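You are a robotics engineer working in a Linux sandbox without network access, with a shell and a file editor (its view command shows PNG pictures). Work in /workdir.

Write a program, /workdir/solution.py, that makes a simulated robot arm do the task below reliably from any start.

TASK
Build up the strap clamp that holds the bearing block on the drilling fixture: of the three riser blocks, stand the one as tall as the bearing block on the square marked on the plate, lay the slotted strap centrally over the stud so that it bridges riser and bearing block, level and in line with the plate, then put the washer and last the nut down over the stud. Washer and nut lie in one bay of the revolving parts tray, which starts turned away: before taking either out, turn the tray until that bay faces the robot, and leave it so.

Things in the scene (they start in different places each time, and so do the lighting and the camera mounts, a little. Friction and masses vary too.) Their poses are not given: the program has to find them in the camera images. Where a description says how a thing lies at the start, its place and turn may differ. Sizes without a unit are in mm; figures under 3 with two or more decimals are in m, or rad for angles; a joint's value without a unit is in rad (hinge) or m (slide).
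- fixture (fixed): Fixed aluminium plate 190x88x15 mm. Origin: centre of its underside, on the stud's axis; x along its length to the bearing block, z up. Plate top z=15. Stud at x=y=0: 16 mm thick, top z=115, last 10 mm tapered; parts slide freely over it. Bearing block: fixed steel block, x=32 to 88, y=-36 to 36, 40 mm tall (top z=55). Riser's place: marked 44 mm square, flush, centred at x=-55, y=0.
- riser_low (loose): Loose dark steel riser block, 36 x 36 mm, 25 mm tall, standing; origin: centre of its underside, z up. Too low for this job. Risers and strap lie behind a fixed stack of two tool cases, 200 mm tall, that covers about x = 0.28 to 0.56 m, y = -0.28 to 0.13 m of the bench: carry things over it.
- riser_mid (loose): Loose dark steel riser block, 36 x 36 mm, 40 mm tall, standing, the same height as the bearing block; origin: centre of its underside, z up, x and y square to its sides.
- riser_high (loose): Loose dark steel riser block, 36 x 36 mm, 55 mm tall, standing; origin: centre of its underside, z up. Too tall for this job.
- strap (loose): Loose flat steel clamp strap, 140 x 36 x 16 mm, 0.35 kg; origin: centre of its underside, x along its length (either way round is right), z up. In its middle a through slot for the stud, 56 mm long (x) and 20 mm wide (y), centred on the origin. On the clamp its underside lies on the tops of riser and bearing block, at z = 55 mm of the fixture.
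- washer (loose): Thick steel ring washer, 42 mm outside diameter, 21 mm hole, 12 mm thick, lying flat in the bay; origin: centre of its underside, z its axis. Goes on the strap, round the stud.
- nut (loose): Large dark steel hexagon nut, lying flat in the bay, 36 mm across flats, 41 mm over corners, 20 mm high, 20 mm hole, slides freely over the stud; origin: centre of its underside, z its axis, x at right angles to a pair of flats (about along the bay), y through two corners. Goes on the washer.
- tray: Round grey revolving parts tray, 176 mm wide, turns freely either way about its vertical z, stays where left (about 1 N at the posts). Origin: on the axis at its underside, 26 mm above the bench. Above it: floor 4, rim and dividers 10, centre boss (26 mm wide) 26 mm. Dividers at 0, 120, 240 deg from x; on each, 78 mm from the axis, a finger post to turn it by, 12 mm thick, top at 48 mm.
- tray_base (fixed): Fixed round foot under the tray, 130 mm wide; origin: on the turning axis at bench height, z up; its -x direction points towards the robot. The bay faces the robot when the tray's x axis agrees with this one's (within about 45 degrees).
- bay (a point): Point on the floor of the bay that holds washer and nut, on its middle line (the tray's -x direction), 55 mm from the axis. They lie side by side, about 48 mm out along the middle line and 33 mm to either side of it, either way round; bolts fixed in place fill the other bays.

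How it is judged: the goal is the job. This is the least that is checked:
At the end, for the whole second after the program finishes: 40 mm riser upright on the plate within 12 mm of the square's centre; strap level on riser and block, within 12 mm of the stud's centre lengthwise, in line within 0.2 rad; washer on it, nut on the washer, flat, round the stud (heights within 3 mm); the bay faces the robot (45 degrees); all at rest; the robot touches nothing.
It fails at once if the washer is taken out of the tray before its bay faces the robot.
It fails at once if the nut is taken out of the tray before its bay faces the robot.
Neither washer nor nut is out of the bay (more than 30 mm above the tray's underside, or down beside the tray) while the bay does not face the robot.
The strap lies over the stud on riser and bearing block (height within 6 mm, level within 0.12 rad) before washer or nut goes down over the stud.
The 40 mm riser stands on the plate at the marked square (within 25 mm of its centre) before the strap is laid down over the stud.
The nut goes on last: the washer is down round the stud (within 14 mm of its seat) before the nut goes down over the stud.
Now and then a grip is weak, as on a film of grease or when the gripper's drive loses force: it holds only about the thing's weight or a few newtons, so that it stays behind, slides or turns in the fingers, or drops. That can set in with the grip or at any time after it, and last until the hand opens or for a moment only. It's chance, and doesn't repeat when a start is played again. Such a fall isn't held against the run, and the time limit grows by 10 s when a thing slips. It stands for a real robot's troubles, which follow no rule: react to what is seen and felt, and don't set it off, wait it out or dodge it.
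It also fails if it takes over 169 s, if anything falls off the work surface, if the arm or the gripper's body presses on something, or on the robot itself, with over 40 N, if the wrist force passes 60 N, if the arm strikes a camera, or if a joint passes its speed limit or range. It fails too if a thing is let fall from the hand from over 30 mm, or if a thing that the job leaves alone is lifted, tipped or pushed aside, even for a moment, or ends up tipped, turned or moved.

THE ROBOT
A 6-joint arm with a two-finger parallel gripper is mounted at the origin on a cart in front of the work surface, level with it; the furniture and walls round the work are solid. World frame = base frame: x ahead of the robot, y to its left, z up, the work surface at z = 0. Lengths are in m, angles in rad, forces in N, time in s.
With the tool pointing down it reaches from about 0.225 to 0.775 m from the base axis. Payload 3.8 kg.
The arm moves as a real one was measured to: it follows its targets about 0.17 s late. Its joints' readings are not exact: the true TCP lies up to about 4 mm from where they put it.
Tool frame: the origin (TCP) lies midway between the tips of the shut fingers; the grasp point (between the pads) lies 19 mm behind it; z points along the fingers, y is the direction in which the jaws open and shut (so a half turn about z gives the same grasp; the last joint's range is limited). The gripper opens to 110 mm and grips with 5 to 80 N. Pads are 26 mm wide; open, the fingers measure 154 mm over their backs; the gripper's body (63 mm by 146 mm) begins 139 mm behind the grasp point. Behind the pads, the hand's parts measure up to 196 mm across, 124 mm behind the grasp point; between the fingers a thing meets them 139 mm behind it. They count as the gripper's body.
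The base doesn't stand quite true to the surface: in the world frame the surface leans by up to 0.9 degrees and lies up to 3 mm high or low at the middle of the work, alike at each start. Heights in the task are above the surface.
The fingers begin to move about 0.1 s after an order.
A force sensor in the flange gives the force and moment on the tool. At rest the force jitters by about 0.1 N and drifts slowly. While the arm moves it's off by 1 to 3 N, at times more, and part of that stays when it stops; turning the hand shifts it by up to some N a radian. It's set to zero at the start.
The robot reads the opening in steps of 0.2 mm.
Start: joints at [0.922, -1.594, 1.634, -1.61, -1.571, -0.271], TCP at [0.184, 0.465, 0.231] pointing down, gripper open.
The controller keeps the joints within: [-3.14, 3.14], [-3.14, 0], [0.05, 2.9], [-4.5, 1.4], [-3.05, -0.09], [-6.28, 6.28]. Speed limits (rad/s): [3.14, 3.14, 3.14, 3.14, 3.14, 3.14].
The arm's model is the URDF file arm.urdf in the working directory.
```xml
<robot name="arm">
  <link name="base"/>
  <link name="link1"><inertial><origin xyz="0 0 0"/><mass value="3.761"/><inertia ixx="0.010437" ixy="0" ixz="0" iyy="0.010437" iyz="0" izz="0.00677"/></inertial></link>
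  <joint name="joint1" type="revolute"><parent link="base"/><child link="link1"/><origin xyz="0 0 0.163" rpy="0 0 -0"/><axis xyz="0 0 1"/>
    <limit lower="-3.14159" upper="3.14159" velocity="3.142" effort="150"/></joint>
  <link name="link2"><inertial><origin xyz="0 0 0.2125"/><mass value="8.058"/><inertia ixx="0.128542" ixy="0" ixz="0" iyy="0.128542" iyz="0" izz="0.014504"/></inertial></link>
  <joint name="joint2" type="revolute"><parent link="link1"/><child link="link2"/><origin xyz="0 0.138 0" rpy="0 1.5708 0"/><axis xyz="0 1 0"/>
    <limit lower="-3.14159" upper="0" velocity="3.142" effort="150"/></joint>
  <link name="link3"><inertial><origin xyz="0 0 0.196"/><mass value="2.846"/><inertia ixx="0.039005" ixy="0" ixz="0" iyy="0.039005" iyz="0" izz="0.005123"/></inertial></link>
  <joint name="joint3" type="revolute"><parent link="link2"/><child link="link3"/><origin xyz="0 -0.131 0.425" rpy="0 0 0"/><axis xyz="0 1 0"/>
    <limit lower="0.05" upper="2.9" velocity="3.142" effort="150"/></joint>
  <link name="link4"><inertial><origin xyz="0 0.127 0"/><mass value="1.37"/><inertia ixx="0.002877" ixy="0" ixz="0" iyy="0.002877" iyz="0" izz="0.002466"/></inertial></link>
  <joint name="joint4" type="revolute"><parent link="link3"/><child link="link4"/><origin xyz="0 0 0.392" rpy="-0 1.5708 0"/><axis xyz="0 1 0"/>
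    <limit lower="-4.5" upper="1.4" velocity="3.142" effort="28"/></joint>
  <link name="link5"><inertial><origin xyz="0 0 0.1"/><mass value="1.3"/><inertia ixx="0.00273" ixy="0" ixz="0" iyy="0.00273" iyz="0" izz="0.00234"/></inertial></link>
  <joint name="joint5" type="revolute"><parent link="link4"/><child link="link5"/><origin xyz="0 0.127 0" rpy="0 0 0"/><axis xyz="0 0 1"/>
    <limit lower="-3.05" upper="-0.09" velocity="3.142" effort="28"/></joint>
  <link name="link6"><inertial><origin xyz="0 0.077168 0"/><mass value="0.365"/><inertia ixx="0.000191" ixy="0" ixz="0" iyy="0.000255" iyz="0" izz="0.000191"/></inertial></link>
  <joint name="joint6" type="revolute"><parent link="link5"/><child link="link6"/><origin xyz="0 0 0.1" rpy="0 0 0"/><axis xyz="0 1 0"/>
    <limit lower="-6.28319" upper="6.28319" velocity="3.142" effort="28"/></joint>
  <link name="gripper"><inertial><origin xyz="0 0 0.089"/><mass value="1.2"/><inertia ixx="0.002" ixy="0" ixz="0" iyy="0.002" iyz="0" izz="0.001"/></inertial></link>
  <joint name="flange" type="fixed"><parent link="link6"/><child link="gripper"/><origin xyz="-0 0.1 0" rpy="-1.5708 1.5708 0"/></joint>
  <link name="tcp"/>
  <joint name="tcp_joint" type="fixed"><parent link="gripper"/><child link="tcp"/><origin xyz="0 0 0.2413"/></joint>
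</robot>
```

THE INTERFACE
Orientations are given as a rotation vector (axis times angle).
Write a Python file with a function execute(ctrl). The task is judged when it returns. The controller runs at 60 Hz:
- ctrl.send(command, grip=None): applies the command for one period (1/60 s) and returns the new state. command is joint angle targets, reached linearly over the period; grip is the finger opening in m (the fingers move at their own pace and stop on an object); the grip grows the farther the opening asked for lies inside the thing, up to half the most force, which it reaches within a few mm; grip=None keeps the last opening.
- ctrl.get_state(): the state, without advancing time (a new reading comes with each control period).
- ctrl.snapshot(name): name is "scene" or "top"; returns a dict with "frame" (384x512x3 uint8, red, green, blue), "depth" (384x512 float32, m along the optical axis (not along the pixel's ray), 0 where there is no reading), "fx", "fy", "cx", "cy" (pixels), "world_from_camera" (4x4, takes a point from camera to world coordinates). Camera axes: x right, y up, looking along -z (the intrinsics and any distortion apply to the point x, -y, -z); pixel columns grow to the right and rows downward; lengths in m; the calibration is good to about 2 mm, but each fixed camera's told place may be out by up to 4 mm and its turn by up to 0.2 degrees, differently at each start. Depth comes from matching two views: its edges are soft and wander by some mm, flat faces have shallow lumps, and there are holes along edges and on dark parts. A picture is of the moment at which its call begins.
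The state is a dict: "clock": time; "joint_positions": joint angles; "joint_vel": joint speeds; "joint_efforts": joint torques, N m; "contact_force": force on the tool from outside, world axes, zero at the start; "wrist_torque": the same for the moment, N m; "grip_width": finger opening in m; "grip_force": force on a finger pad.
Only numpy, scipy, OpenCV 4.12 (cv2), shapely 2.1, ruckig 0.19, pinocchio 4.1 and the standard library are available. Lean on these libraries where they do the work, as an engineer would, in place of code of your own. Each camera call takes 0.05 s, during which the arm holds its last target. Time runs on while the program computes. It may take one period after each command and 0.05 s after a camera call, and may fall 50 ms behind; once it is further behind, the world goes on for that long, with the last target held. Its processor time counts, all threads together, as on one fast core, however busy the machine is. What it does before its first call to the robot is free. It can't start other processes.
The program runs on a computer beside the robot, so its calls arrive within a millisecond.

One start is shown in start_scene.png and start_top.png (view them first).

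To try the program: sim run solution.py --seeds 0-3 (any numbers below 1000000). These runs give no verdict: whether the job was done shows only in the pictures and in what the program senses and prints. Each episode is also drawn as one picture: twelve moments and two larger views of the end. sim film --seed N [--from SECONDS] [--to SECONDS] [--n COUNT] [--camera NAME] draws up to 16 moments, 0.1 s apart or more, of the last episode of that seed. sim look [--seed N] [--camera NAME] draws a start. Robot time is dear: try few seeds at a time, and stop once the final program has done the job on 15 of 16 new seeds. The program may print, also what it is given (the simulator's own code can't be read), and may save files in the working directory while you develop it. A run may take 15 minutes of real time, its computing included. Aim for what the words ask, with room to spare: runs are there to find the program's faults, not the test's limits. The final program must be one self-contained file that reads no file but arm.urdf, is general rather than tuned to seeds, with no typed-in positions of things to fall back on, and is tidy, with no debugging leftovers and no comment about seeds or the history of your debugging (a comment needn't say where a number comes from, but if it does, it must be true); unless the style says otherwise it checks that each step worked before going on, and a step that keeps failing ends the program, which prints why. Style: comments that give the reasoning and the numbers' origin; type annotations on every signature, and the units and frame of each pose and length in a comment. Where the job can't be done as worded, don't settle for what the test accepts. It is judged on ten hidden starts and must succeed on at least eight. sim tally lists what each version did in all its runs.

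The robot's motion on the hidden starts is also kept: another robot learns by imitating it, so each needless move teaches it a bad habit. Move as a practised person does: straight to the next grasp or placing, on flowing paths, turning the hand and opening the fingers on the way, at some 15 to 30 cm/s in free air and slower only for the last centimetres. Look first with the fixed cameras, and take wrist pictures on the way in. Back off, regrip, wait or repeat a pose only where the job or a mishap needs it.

View /workdir/start_scene.png

View /workdir/start_top.png

```bash
cd /workdir; ls -la; sim --help; sim run --help; sim look --help; sim film --help; nproc; python -c "import cv2,ruckig,pinocchio,matplotlib;print('ok')"
```

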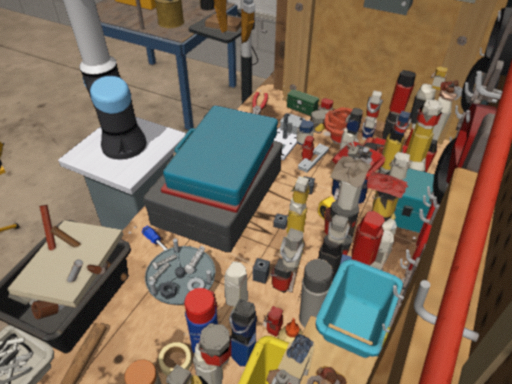

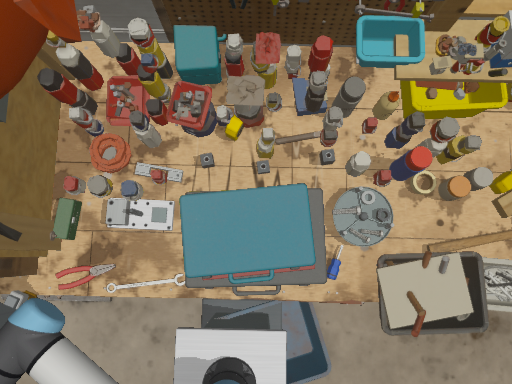

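```text
total 624
drwxr-xr-x  3 agent agent   4096 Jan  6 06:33 .
drwxr-xr-x 23 root  root    4096 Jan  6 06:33 ..
-rw-r--r--  1 agent agent   2853 Jan  1  1970 arm.urdf
drwxr-xr-x  2 agent agent   4096 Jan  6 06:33 pics
-rw-r--r--  1 agent agent 332365 Jan  1  1970 start_scene.png
-rw-r--r--  1 agent agent 284747 Jan  1  1970 start_top.png
usage: sim [-h] {run,look,film,tally} ...

positional arguments:
  {run,look,film,tally}

options:
  -h, --help            show this help message and exit
usage: sim run [-h] [--seeds SEEDS] [--film] program

positional arguments:
  program

options:
  -h, --help     show this help message and exit
  --seeds SEEDS
  --film
usage: sim look [-h] [--seed SEED] [--camera CAMERA]

options:
  -h, --help       show this help message and exit
  --seed SEED
  --camera CAMERA
usage: sim film [-h] [--seed SEED] [--from START] [--to STOP] [--n N]
                [--camera CAMERA]

options:
  -h, --help       show this help message and exit
  --seed SEED
  --from START
  --to STOP
  --n N
  --camera CAMERA
4
Traceback (most recent call last):
  File "<string>", line 1, in <module>
    import cv2,ruckig,pinocchio,matplotlib;print('ok')
    ^^^^^^^^^^^^^^^^^^^^^^^^^^^^^^^^^^^^^^
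ModuleNotFoundError: No module named 'matplotlib'
```

```bash
cd /workdir; mkdir -p data dev; cat > dev/cap.py <<'E'
import numpy as np, pickle, time, os
def execute(ctrl):
    st=ctrl.get_state()
    out=[]
    for i in range(3):
        out.append({n:ctrl.snapshot(n) for n in ("top","scene")})
    k=len([f for f in os.listdir('data') if f.startswith('cap')])
    pickle.dump((st,out),open('data/cap_%d.pkl'%time.time_ns(),'wb'))
    print(st)
    for n in ("top","scene"):
        print({k:v for k,v in out[0][n].items() if k not in('frame','depth')})
E
sim run dev/cap.py --seeds 0-1; ls data pics; sim look --seed 1; sim tally
```

```text
seed 0: ran (1.6 s)
  peaks (forces smoothed over 0.04 s; joint_speed as a share of its limit): {'wrist_N': 0.03, 'joint_speed': 0.0}
  printed:
    {'clock': 0.0, 'joint_positions': array([ 0.921696, -1.594296,  1.6338  , -1.610304, -1.5708  , -0.271308]), 'joint_vel': array([ 5.42436606e-04, -4.12957660e-04, -3.92545937e-05, -1.53731895e-03,
           -1.97922102e-04, -1.32790894e-04]), 'joint_efforts': array([ 5.16630677e-02, -2.31453744e+01, -2.45594323e+01, -2.87220268e+00,
            3.87484352e-03,  2.12218157e-02]), 'contact_force': array([0., 0., 0.]), 'wrist_torque': array([-5.77819045e-05, -8.13009856e-04,  4.91798117e-04]), 'grip_force': 0.0, 'grip_width': 0.1105}
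    {'fx': 456.5048758059264, 'fy': 456.5048758059264, 'cx': 263.59403907317466, 'cy': 190.60226463621504, 'world_from_camera': array([[ 0.00404555,  0.98855739, -0.150791  ,  0.3592819 ],
           [-0.99995353,  0.00531858,  0.00804001, -0.06203167],
           [ 0.00875   ,  0.15075147,  0.98853297,  1.34970554],
           [ 0.        ,  0.        ,  0.        ,  1.        ]])}
    {'fx': 448.37155363122696, 'fy': 448.37155363122696, 'cx': 255.9197135901335, 'cy': 196.17209617276924, 'world_from_camera': array([[ 0.90325538, -0.29187685,  0.31454351,  0.9315455 ],
           [ 0.428531  ,  0.65142511, -0.62610423, -0.89912574],
           [-0.02215621,  0.70032366,  0.71348151,  0.96444728],
           [ 0.        ,  0.        ,  0.        ,  1.        ]])}
seed 1: ran (1.6 s)
  peaks (forces smoothed over 0.04 s; joint_speed as a share of its limit): {'wrist_N': 0.03, 'joint_speed': 0.0}
  printed:
    {'clock': 0.0, 'joint_positions': array([ 0.921696, -1.594296,  1.6338  , -1.610304, -1.5708  , -0.271296]), 'joint_vel': array([-0.00032613,  0.00019932,  0.00014599, -0.00106685,  0.00221902,
            0.00096314]), 'joint_efforts': array([  0.06316292, -23.21491394, -24.53318562,  -2.86432725,
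             0.06247552,   0.0493933 ]), 'contact_force': array([0., 0., 0.]), 'wrist_torque': array([0.00942325, 0.0062818 , 0.00355078]), 'grip_force': 0.0, 'grip_width': 0.1105}
    {'fx': 456.5048758059264, 'fy': 456.5048758059264, 'cx': 263.59403907317466, 'cy': 190.60226463621504, 'world_from_camera': array([[-0.01924443,  0.99181119, -0.12625458,  0.36153194],
           [-0.99974273, -0.01757275,  0.01434115, -0.07349574],
           [ 0.01200507,  0.12649809,  0.9918942 ,  1.34688414],
           [ 0.        ,  0.        ,  0.        ,  1.        ]])}
    {'fx': 448.37155363122696, 'fy': 448.37155363122696, 'cx': 255.9197135901335, 'cy': 196.17209617276924, 'world_from_camera': array([[ 0.90676836, -0.30262281,  0.29358233,  0.94685096],
           [ 0.42162428,  0.65417281, -0.62792587, -0.88129579],
           [-0.00202889,  0.69316475,  0.72077633,  0.9689179 ],
           [ 0.        ,  0.        ,  0.        ,  1.        ]])}
2 run
data:
cap_1799217241429015129.pkl
cap_1799217241580554068.pkl

pics:
picture: /workdir/pics/look_1.png
version 1, dev/cap.py: 2 runs, on seeds 0-1; peak wrist force 0 N, highest fall 0 mm, largest shift of a thing to be left alone 0 mm
The program as it stands hasn't run.
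```

```bash
cd /workdir; sim run dev/cap.py --seeds 2-11 >/dev/null; i=0; for f in $(ls data/cap_*.pkl); do mv $f data/s$i.pkl; i=$((i+1)); done; ls data pics
cat > dev/v.py <<'E'
import pickle,cv2,numpy as np
T=[]
for i in range(12):
    st,o=pickle.load(open(f'data/s{i}.pkl','rb'))
    T.append(cv2.resize(o[0]['top']['frame'][90:290,40:440,::-1],None,fx=1.6,fy=1.6,interpolation=cv2.INTER_CUBIC))
cv2.imwrite('pics/a.png',np.vstack([np.hstack(T[i:i+3]) for i in range(0,12,3)]))
st,o=pickle.load(open(f'data/s0.pkl','rb'))
s=o[0]['top']
a=cv2.resize(s['frame'][110:280,80:420,::-1],None,fx=5,fy=5,interpolation=cv2.INTER_CUBIC)
d=s['depth'];v,u=np.mgrid[:384,:512]
P=np.stack([(u-s['cx'])/s['fx']*d,-(v-s['cy'])/s['fy']*d,-d],-1)@s['world_from_camera'][:3,:3].T+s['world_from_camera'][:3,3]
z=cv2.applyColorMap(np.clip((P[...,2]+.01)/.12*255,0,255).astype('u1'),cv2.COLORMAP_TURBO);z[d==0]=0
b=cv2.resize(z[110:280,80:420],None,fx=5,fy=5,interpolation=cv2.INTER_NEAREST)
cv2.imwrite('pics/b.png',np.vstack([a,b]))
E
python dev/v.py
```

View /workdir/pics/a.png

View /workdir/pics/b.png

View /workdir/pics/look_1.png

```text
data:
s0.pkl
s1.pkl
s10.pkl
s11.pkl
s2.pkl
s3.pkl
s4.pkl
s5.pkl
s6.pkl
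s7.pkl
s8.pkl
s9.pkl

pics:
look_1.png
```

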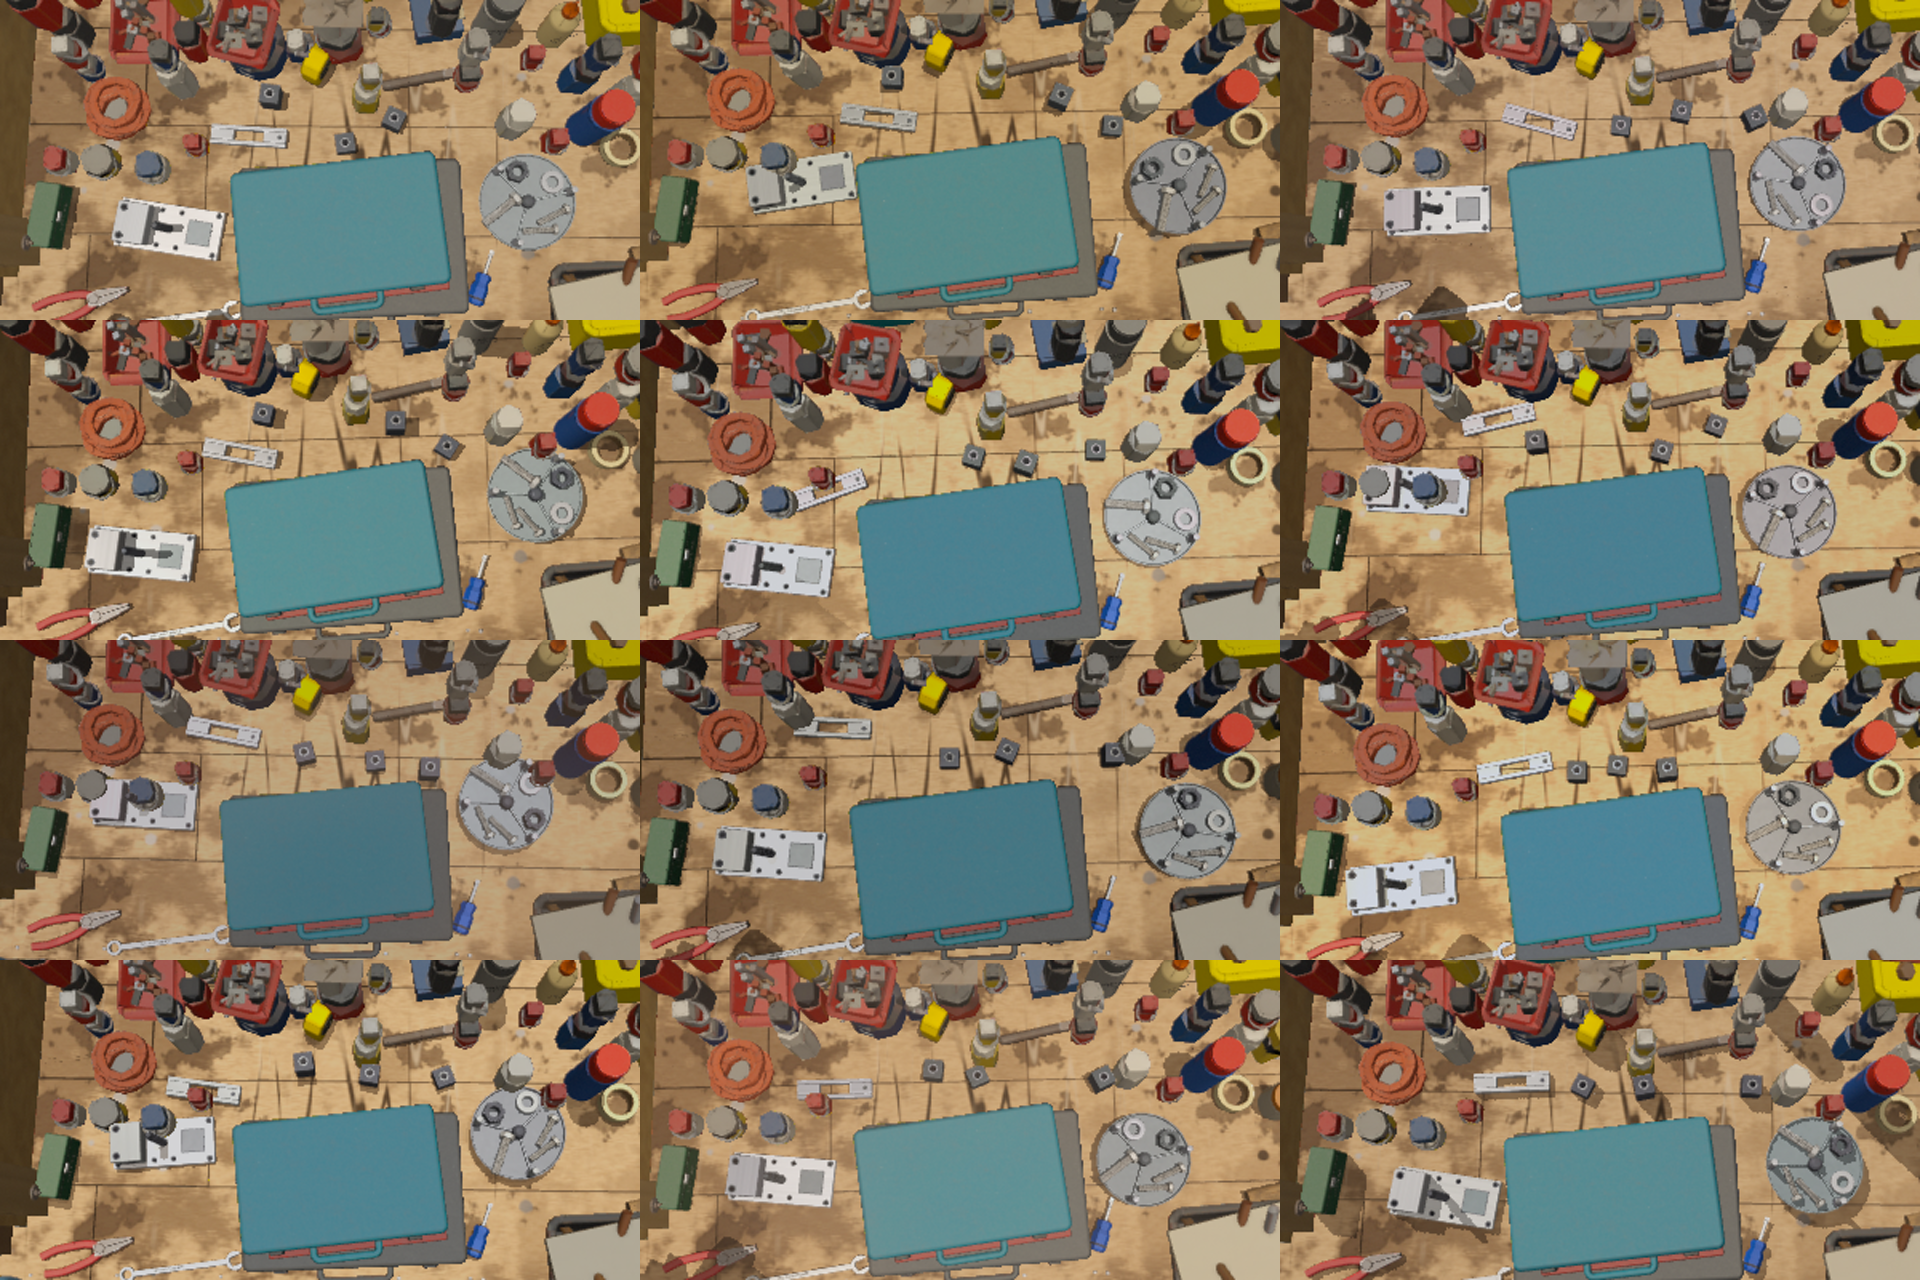

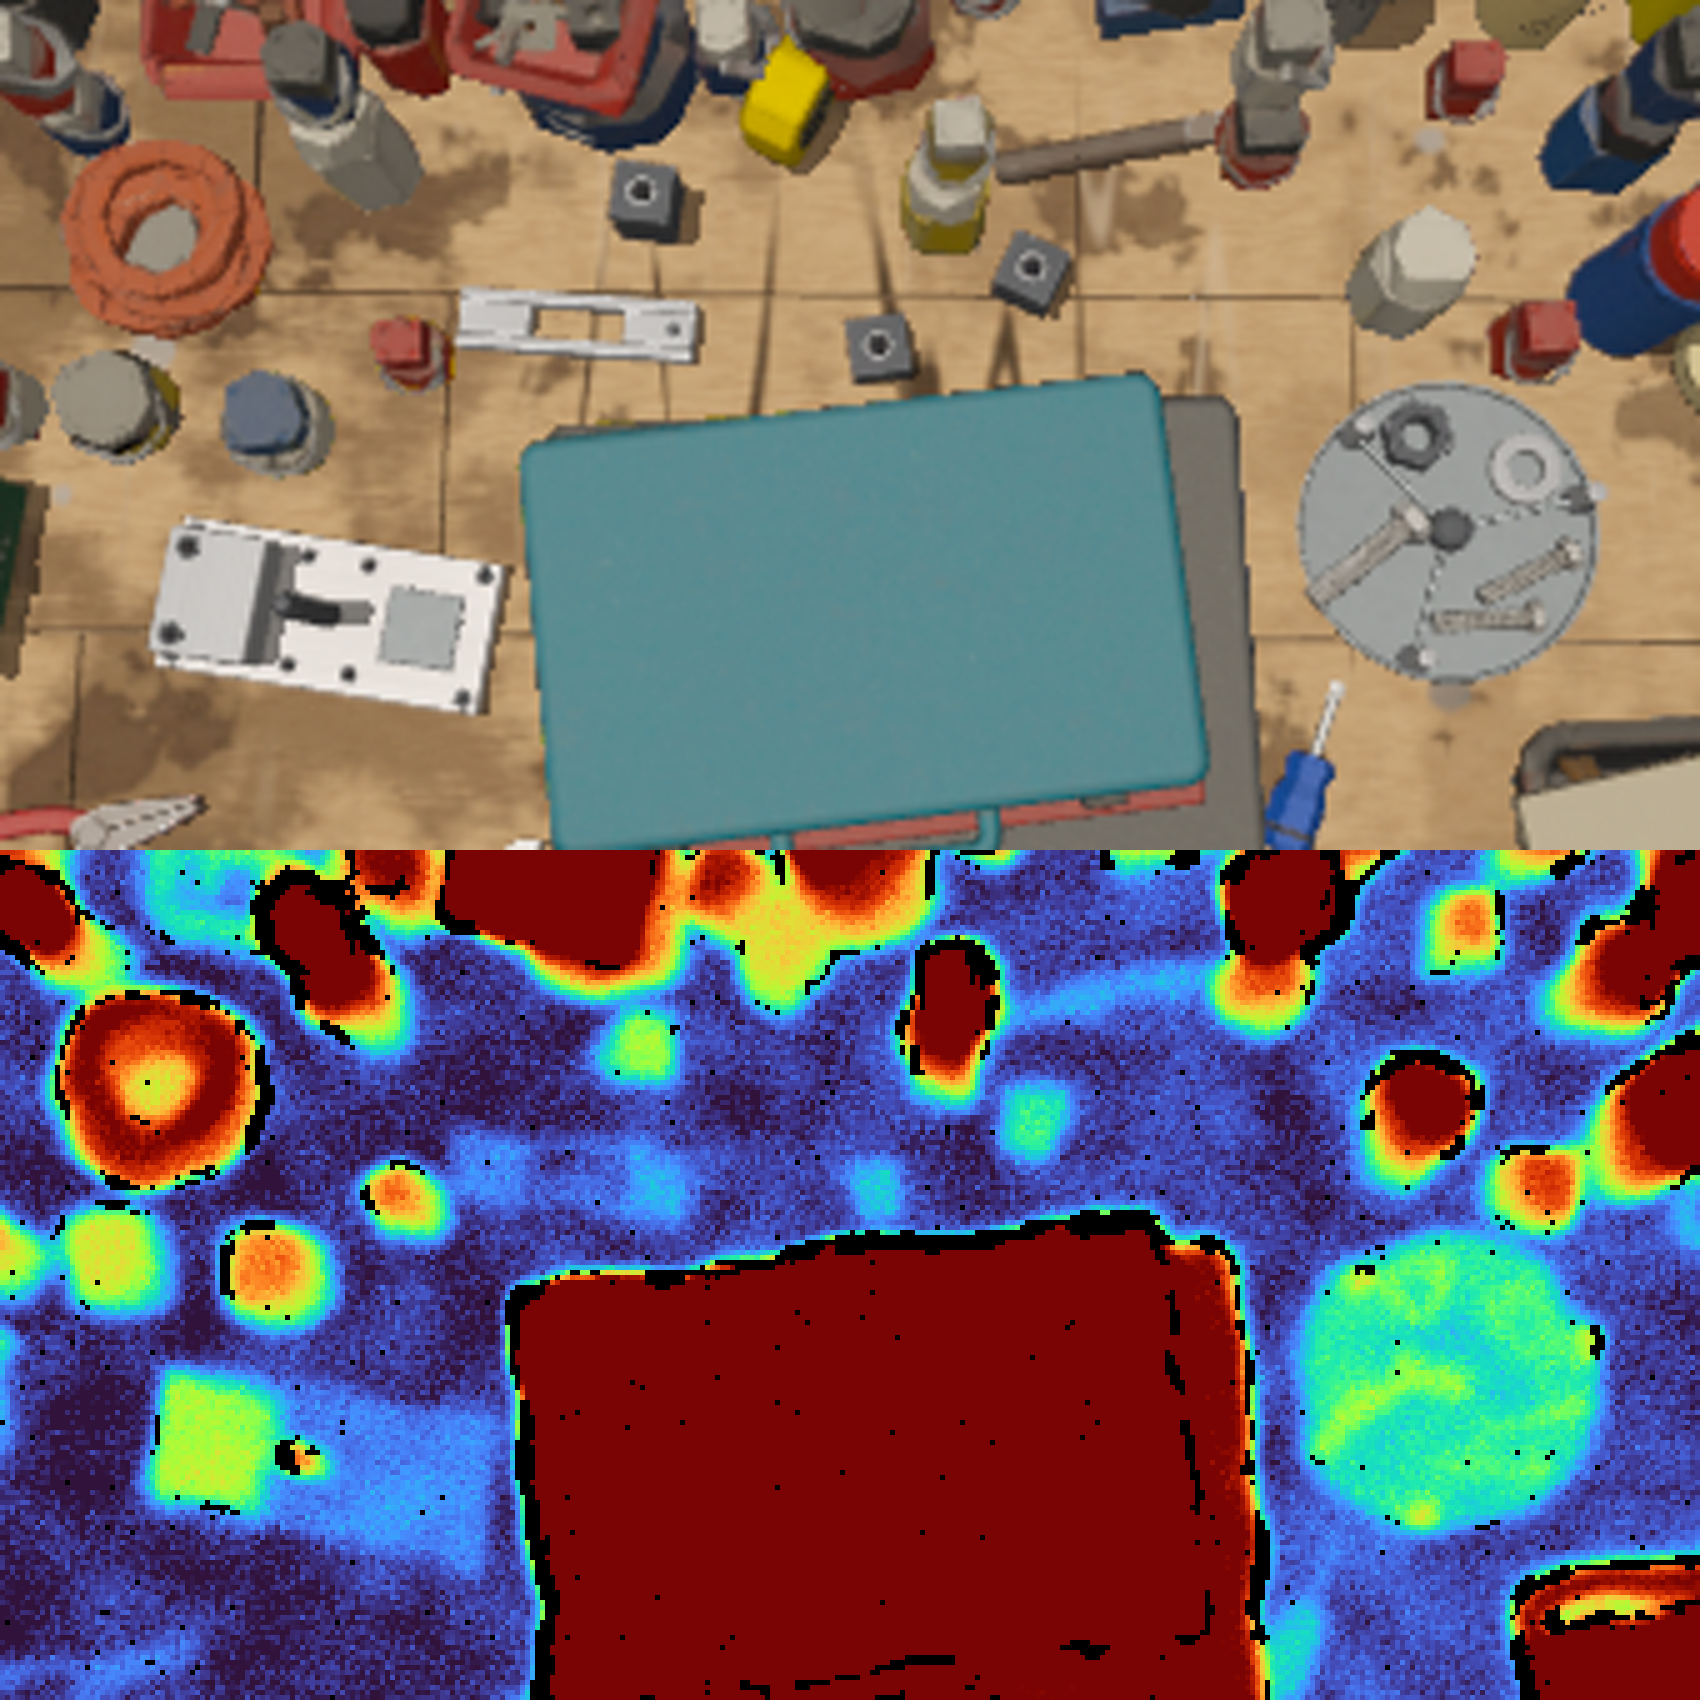

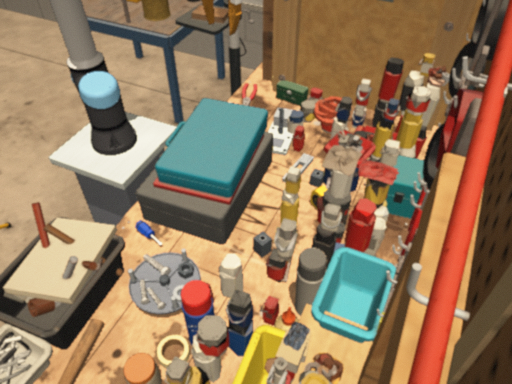

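```bash
cd /workdir; sim look --seed 5 --camera foo; cat > dev/v2.py <<'E'
import pickle,cv2,numpy as np
def cloud(s):
    d=s['depth'];v,u=np.mgrid[:384,:512]
    return np.stack([(u-s['cx'])/s['fx']*d,-(v-s['cy'])/s['fy']*d,-d],-1)@s['world_from_camera'][:3,:3].T+s['world_from_camera'][:3,3]
H=[]
for i in range(12):
    st,o=pickle.load(open(f'data/s{i}.pkl','rb'))
    r=[]
    for n in('top','scene'):
        P=cloud(o[0][n]);ok=o[0][n]['depth']>0
        m=ok&(abs(P[...,2])<.02)&(P[...,0]>.3)&(P[...,0]<.8)&(abs(P[...,1])<.55)
        p=P[m];w=np.ones(len(p),bool)
        for k in range(6):
            A=np.c_[p[:,0]-.5,p[:,1],np.ones(len(p))];c=np.linalg.lstsq(A[w],p[w,2],rcond=None)[0];e=p[:,2]-A@c;w=abs(e)<2*e[w].std()
        r.append((np.round(c*1000,1),round(e[w].std()*1000,2)))
        if n=='top' or 1:
            h=np.full((400,700),-1.);q=P[ok];a=((1.0-q[:,0])/.002).astype(int)//2*2;b=((.7-q[:,1])/.002).astype(int)//2*2
            k=(a>=0)&(a<399)&(b>=0)&(b<699)
            for da in(0,1):
                for db in(0,1):np.maximum.at(h,(a[k]+da,b[k]+db),q[k,2])
            H.append(h)
    a,b=o[0]['top'],o[1]['top'];m=(a['depth']>0)&(b['depth']>0)
    D=(a['depth']-b['depth'])*m
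    print(i,r,D[m].std(),np.median(abs(D[m])),cv2.GaussianBlur(D,(0,0),3)[150:250,100:400].std(),(a['frame']*1.-b['frame']).std(),a['world_from_camera'][:3,3])
h=np.maximum(np.median(H[0::2],0),-1)
z=cv2.applyColorMap(np.clip((h+.01)/.3*255,0,255).astype('u1'),cv2.COLORMAP_TURBO);z[h<-.5]=0
z=cv2.resize(z,None,fx=2.5,fy=2.5,interpolation=cv2.INTER_NEAREST)
for x in np.arange(.2,1,.1):cv2.line(z,(0,int((1-x)*1250)),(1750,int((1-x)*1250)),(255,255,255),1);cv2.putText(z,'%.1f'%x,(0,int((1-x)*1250)),0,.6,(255,255,255))
for y in np.arange(-.6,.7,.1):cv2.line(z,(int((.7-y)*1250),0),(int((.7-y)*1250),1000),(255,255,255),1);cv2.putText(z,'%.1f'%y,(int((.7-y)*1250),15),0,.6,(255,255,255))
cv2.imwrite('pics/a.png',z)
T=[]
for i in range(12):
    st,o=pickle.load(open(f'data/s{i}.pkl','rb'))
    T.append(cv2.resize(o[0]['top']['frame'][175:265,90:200,::-1],None,fx=4.4,fy=4.4,interpolation=cv2.INTER_CUBIC))
cv2.imwrite('pics/b.png',np.vstack([np.hstack(T[i:i+4]) for i in range(0,12,4)]))
E
python dev/v2.py
```

View /workdir/pics/a.png

View /workdir/pics/b.png

```text
0 [(array([ 2.2, -5.9, -2.7]), np.float64(3.58)), (array([ 1.7, -2. ,  6.6]), np.float64(2.77))] 0.008996363 0.0036530495 0.0023257392 0.7470554491536202 [ 0.3592819  -0.06203167  1.34970554]
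1 [(array([ 2.1, -5.1, -1.9]), np.float64(3.39)), (array([-0.3, -3.8,  2. ]), np.float64(3.04))] 0.0076849787 0.003712654 0.0023222165 0.7698704071949036 [ 0.36153194 -0.07349574  1.34688414]
2 [(array([ 1.1, -8.7, -6.3]), np.float64(3.9)), (array([ 2.5, -7.5, -7.9]), np.float64(3.1))] 0.0078522395 0.0037287474 0.0023862515 0.7625881669134206 [ 0.36153161 -0.08047208  1.36890306]
3 [(array([ 3.7, -3.7, -8.7]), np.float64(3.81)), (array([-1.5, -0.5,  1.7]), np.float64(3.04))] 0.008063446 0.0038298368 0.0026949425 0.7912197888103738 [ 0.34604816 -0.07989129  1.37355917]
4 [(array([ 1.9, -5.6, -2.9]), np.float64(3.56)), (array([-3.3, -4.8,  1.1]), np.float64(3.13))] 0.0074834186 0.0036654472 0.0024174533 0.8041479440693196 [ 0.36331211 -0.07501497  1.34436595]
5 [(array([ -0.8,  -5.3, -11.9]), np.float64(3.36)), (array([-0.6, -6.2,  2.1]), np.float64(2.76))] 0.008388218 0.0038455725 0.0025635287 0.8332903506463064 [ 0.33710023 -0.07427763  1.37377999]
6 [(array([ 6. , -8.3,  1.9]), np.float64(3.25)), (array([-0.5, -3.4, -1.4]), np.float64(2.8))] 0.007784301 0.0038087368 0.002274546 0.7976497844340985 [ 0.3457647  -0.09350358  1.37337273]
7 [(array([ 5.9, -5.5,  1.9]), np.float64(3.6)), (array([-3.1, -4.6,  1.1]), np.float64(3.06))] 0.008450632 0.0037442446 0.002462991 0.8419846048412847 [ 0.36335508 -0.06353791  1.3430231 ]
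8 [(array([ 2.2, -4. ,  2.1]), np.float64(3.54)), (array([ 4.5, -5.3, -3.6]), np.float64(3.12))] 0.007626147 0.0037599802 0.0025578747 0.8002888441171684 [ 0.33601701 -0.06693568  1.3636251 ]
9 [(array([ 6. , -6. , -5.2]), np.float64(3.31)), (array([ 5.3, -3.1,  0. ]), np.float64(2.83))] 0.007959521 0.0037398338 0.0025671832 0.7970774763174275 [ 0.33343578 -0.08020978  1.36979171]
10 [(array([ 1.7, -2.6,  8.4]), np.float64(3.32)), (array([-0.5, -3. , -1.9]), np.float64(2.93))] 0.007899541 0.0037448406 0.002451249 0.7131504788083358 [ 0.34956012 -0.076788    1.37686269]
11 [(array([ 1.3, -7.8,  0.4]), np.float64(3.55)), (array([-5.9, -4.2,  2.2]), np.float64(3.07))] 0.0077504576 0.00369066 0.0024877957 0.7794097026168986 [ 0.3391116  -0.07590772  1.34400966]
refused: cameras: scene, top
```

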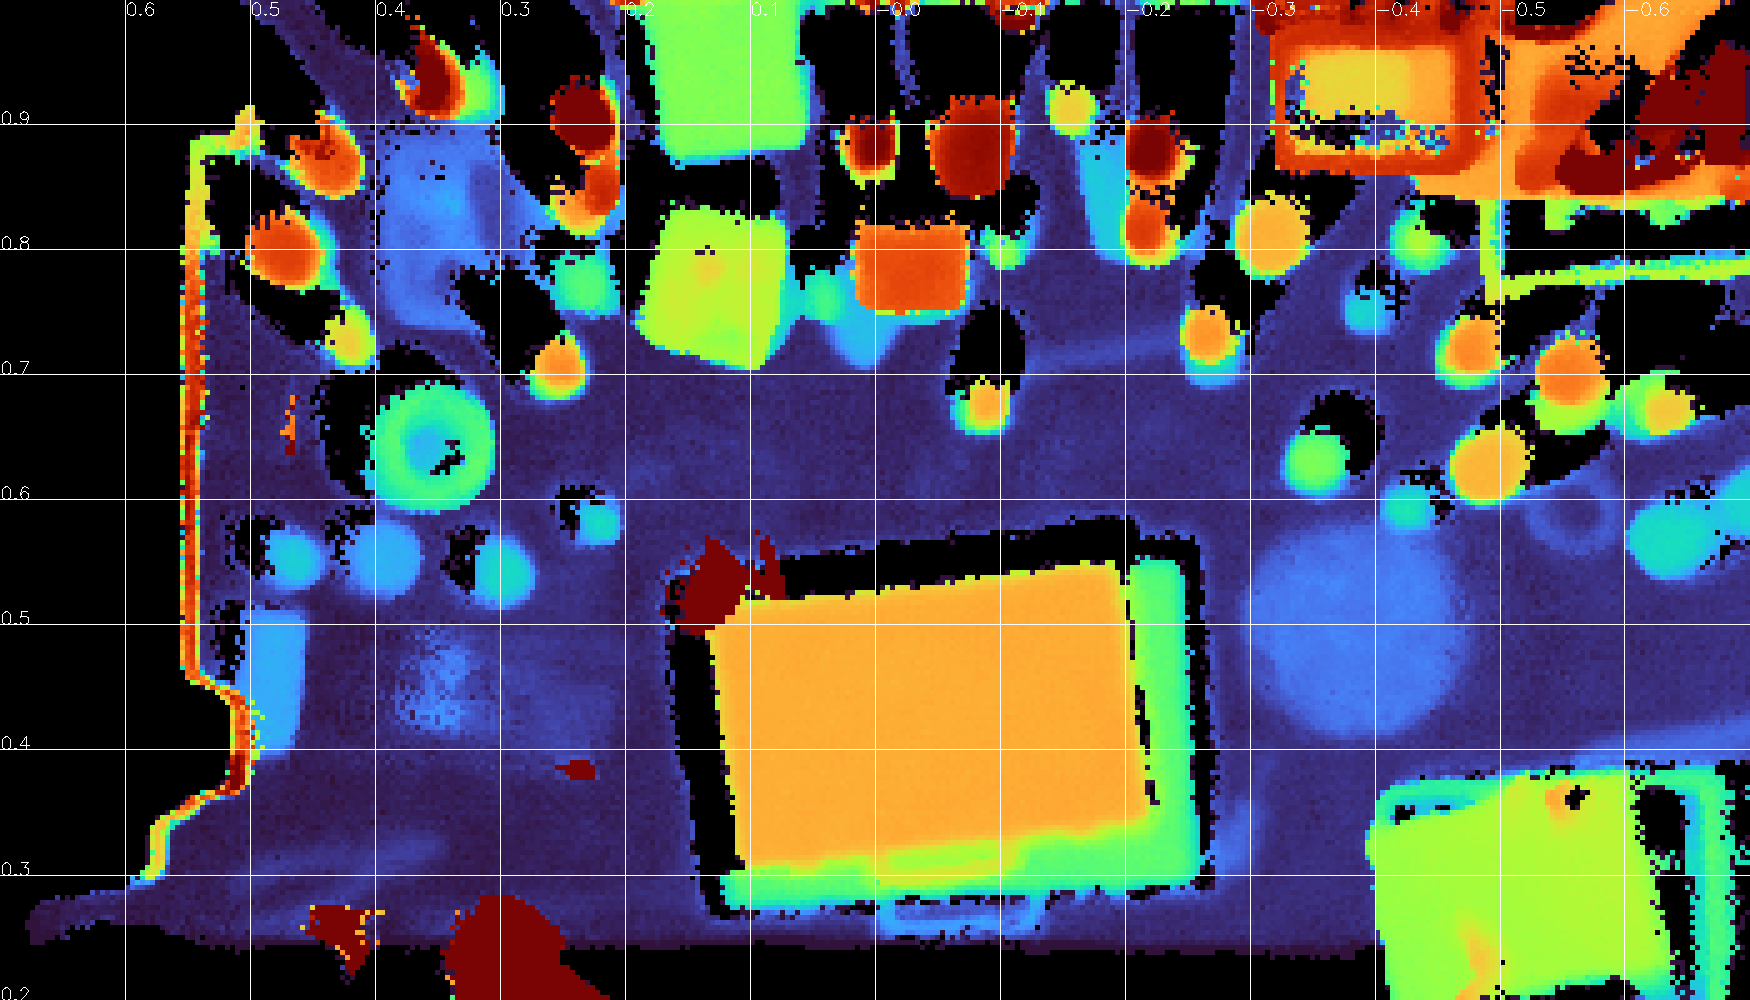

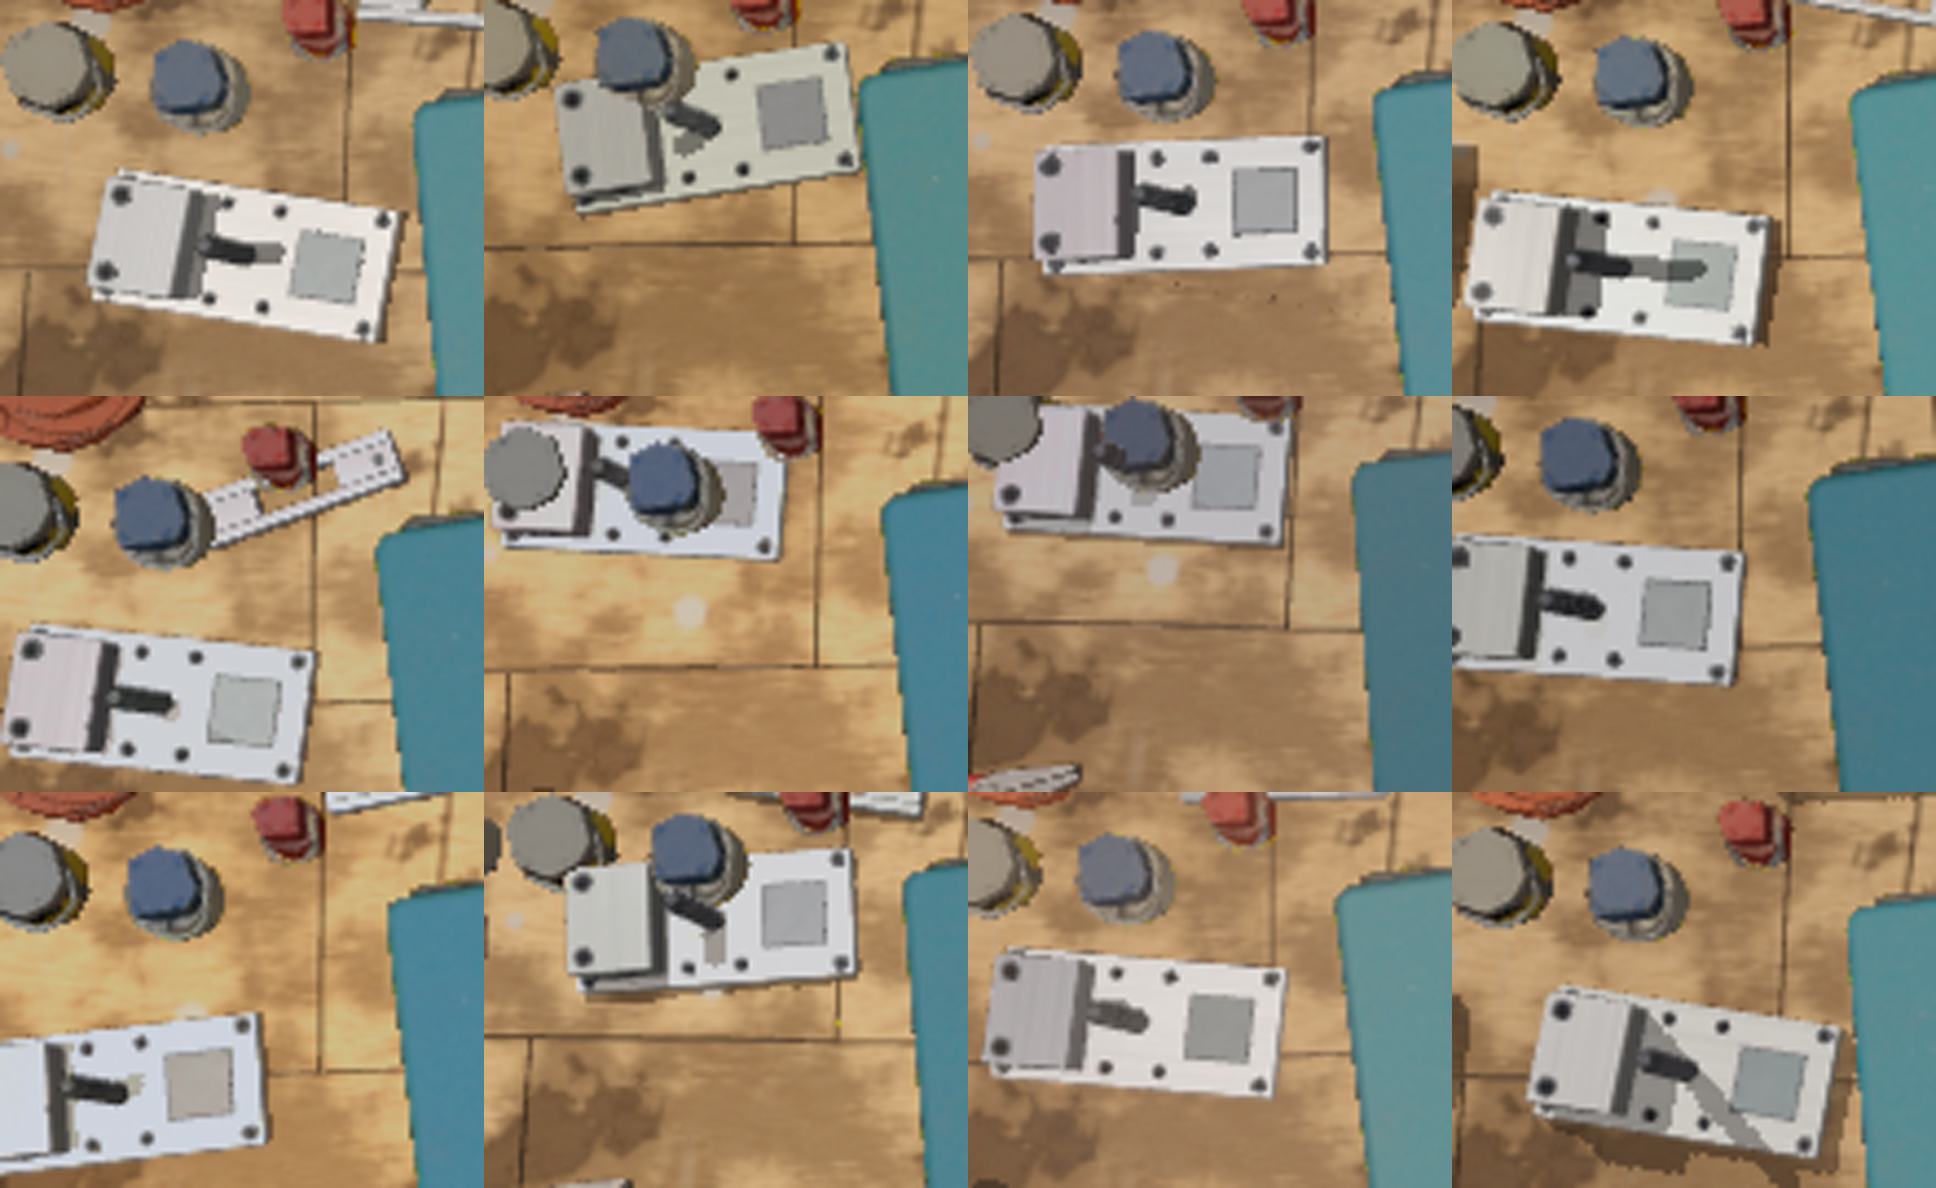

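```bash
cd /workdir; cat > dev/v3.py <<'E'
import pickle,cv2,numpy as np
def cloud(s):
    d=s['depth'];v,u=np.mgrid[:384,:512]
    return np.stack([(u-s['cx'])/s['fx']*d,-(v-s['cy'])/s['fy']*d,-d],-1)@s['world_from_camera'][:3,:3].T+s['world_from_camera'][:3,3]
st,o=pickle.load(open(f'data/s0.pkl','rb'))
P=np.vstack([cloud(o[0][n])[o[0][n]['depth']>0] for n in('top','scene')])
for x in np.arange(.1,.9,.05):
    print('%.2f'%x,' '.join('%4d'%(np.r_[P[(abs(P[:,0]-x)<.025)&(abs(P[:,1]-y)<.025),2],-.001].max()*1000) for y in np.arange(.65,-.7,-.05)))
print('    ',' '.join('%4d'%round(y*100) for y in np.arange(.65,-.7,-.05)))
E
python dev/v3.py
cat > dev/e1.py <<'E'
import numpy as np, pickle, time, pinocchio as pin
M=pin.buildModelFromUrdf('arm.urdf');D=M.createData();F=M.getFrameId('tcp')
def fk(q):
    pin.framesForwardKinematics(M,D,q);return D.oMf[F].copy()
def Rd(yaw):
    c,s=np.cos(yaw),np.sin(yaw);return np.array([[c,s,0],[s,-c,0],[0,0,-1.]])
def ik(p,R,q):
    for _ in range(8):
        T=fk(q);e=np.r_[p-T.translation,pin.log3(R@T.rotation.T)]
        q=q+np.linalg.solve(pin.computeFrameJacobian(M,D,q,F,pin.LOCAL_WORLD_ALIGNED),e)
    return q
def execute(ctrl):
    st=ctrl.get_state();S=dict(q=st['joint_positions'].copy());T=fk(S['q']);S['x']=np.r_[T.translation,np.arctan2(T.rotation[1,0],T.rotation[0,0])]
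    print(S['x']);log=[];pics=[]
    def send(x,g=None,tag=''):
        S['q']=ik(x[:3],Rd(x[3]),S['q']);S['x']=x;s=ctrl.send(S['q'],g);log.append((tag,x.copy(),S['q'],s,fk(s['joint_positions']).translation));return s
    def go(x,T,g=None,w=.4):
        x=np.array(x,float);a=S['x'].copy();n=int(T*60)
        for i in range(1,n+1):
            t=i/n;send(a+(x-a)*(10*t**3-15*t**4+6*t**5),g,'go')
        for i in range(int(w*60)):send(x,g,'w')
    def snap():pics.append((ctrl.get_state(),ctrl.snapshot('top'),ctrl.snapshot('scene')))
    snap()
    y0=S['x'][3]
    go([.42,.30,.16,np.pi/2],1.6,.04);snap()
    go([.42,.30,.16,np.pi],1,.04);snap()
    go([.33,.27,.16,np.pi],1,.0)
    go([.33,.27,.02,np.pi],1,.0);snap()
    for v in (.005,.015):
        f0=ctrl.get_state()['contact_force'][2]
        for i in range(400):
            x=S['x'].copy();x[2]-=v/60;s=send(x,None,'down')
            if s['contact_force'][2]-f0>3:break
        x=S['x'].copy();x[2]=log[-1][4][2]
        for i in range(40):send(x,None,'hold')
        go([.33,.27,.02,np.pi],.5,.0)
    go([.33,.27,.27,np.pi],1.2,.11,0);
    go([.62,.0,.27,np.pi/2],1.8,.06);snap()
    go([.5,-.38,.27,np.pi/2],1.8,.06,0)
    go([.5,-.38,.10,np.pi/2],1,.06);snap()
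    go([.5,-.38,.10,0],1,.06);snap()
    go([.5,-.38,.10,0],.3,.0);snap()
    pickle.dump((log,pics),open('data/e1.pkl','wb'))
E
sim run dev/e1.py --seeds 0
```

```text
0.10   -1   -1  299  328  314  375   -1   -1  375  402    6   11   41   55   13   14   11   -1   -1   -1   -1  112   -1   -1   -1   52   12
0.15   -1  248  301  317   -1  242  604  602  614  613  592   30   29   10   11   12    7   -1   -1   -1   -1  144  201  121  119  115  116
0.20   -1   -1   -1  338  453  491  610  613  616  614   -1   43   90   53   -1   -1   -1   -1   -1   -1   -1  132  216  186  146  150  141
0.25   25   74   97  337  460  478  608  612  608    2   24   65   59  120  121   63   87   95   18   32    5  141  182  193  153  159  151
0.30   39  318  297   18  368  375  549  606    7    6   92  201  200  197  199  188  164  139  125   36  107  148  151  174  172  160  133
0.35   -1  318  346  349   14   29   34    1    4    6   46  212  214  208  211  210  207  209  141   34   24  148  153  190  213  160  126
0.40   -1   -1   -1  363  408  521  613  706  831  808  184  211  212  210  210  206  210  210  143   39   65   46  101  167  138  159  125
0.45   -1   -1  358  368   68   22   62   99  133   59  194  207  207  207  204  207  210  208  126   57   59   52   56   14   13   12   31
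0.50   -1   -1  364   72   71   50   54   71   61  928 1038 1067  209  205  206  209  210  207  126   49   60   58   69   19   11   59   51
0.55   -1   -1  373   78   82   73   74   91   85   82  995 1069 1038  203  206  208  208  211  123   67   60   74  125  128   33   92   95
0.60   -1   -1  376   59   75  113  125  685  800  813  950  982   35   21   36   37   39   46   40  102  129  101  197  202  169   91   94
0.65   -1   -1  387  433  493  135  634  706   90  760  818   65   64   39  183  201   80   29   35  103  134  113  198  203  206  181  190
0.70   -1   -1  393  322  437  526  568  202  215  686  158  170  183   67  191  207   96   21  210  202   50   84  216  219  224  222  189
0.75   -1   -1  402  340  220  477  537  538  618  158  169  184  210  244  249  216  105   42  217  216   71   90  214  218  219  202   51
0.80   -1   -1  408  251  355  412   62  506  191  175  183  189  225  247  249  202  221  255  254  203  201  140  164  205  194  169  158
0.85   -1   -1  416  261  311  336  370  162  263  267  173  154  267  278  282  290  241  297  297  266  268  269  269  298  341  365  369
       65   60   55   50   45   40   35   30   25   20   15   10    5    0   -5  -10  -15  -20  -25  -30  -35  -40  -45  -50  -55  -60  -65
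seed 0: stopped at 0.73 s: the arm or the gripper's body pressed on something with over 40 N (gripper body/arm wrist3 on fish_tape_c0) (0.73 s)
  peaks (forces smoothed over 0.04 s; joint_speed as a share of its limit): {'wrist_N': 50.32, 'joint_speed': 0.99}
  printed:
    [ 0.18443002  0.46474058  0.23109935 -1.94859233]
seed 0 drawn, picture: /workdir/pics/film_13_0.png
1 run
```

View /workdir/pics/film_13_0.png

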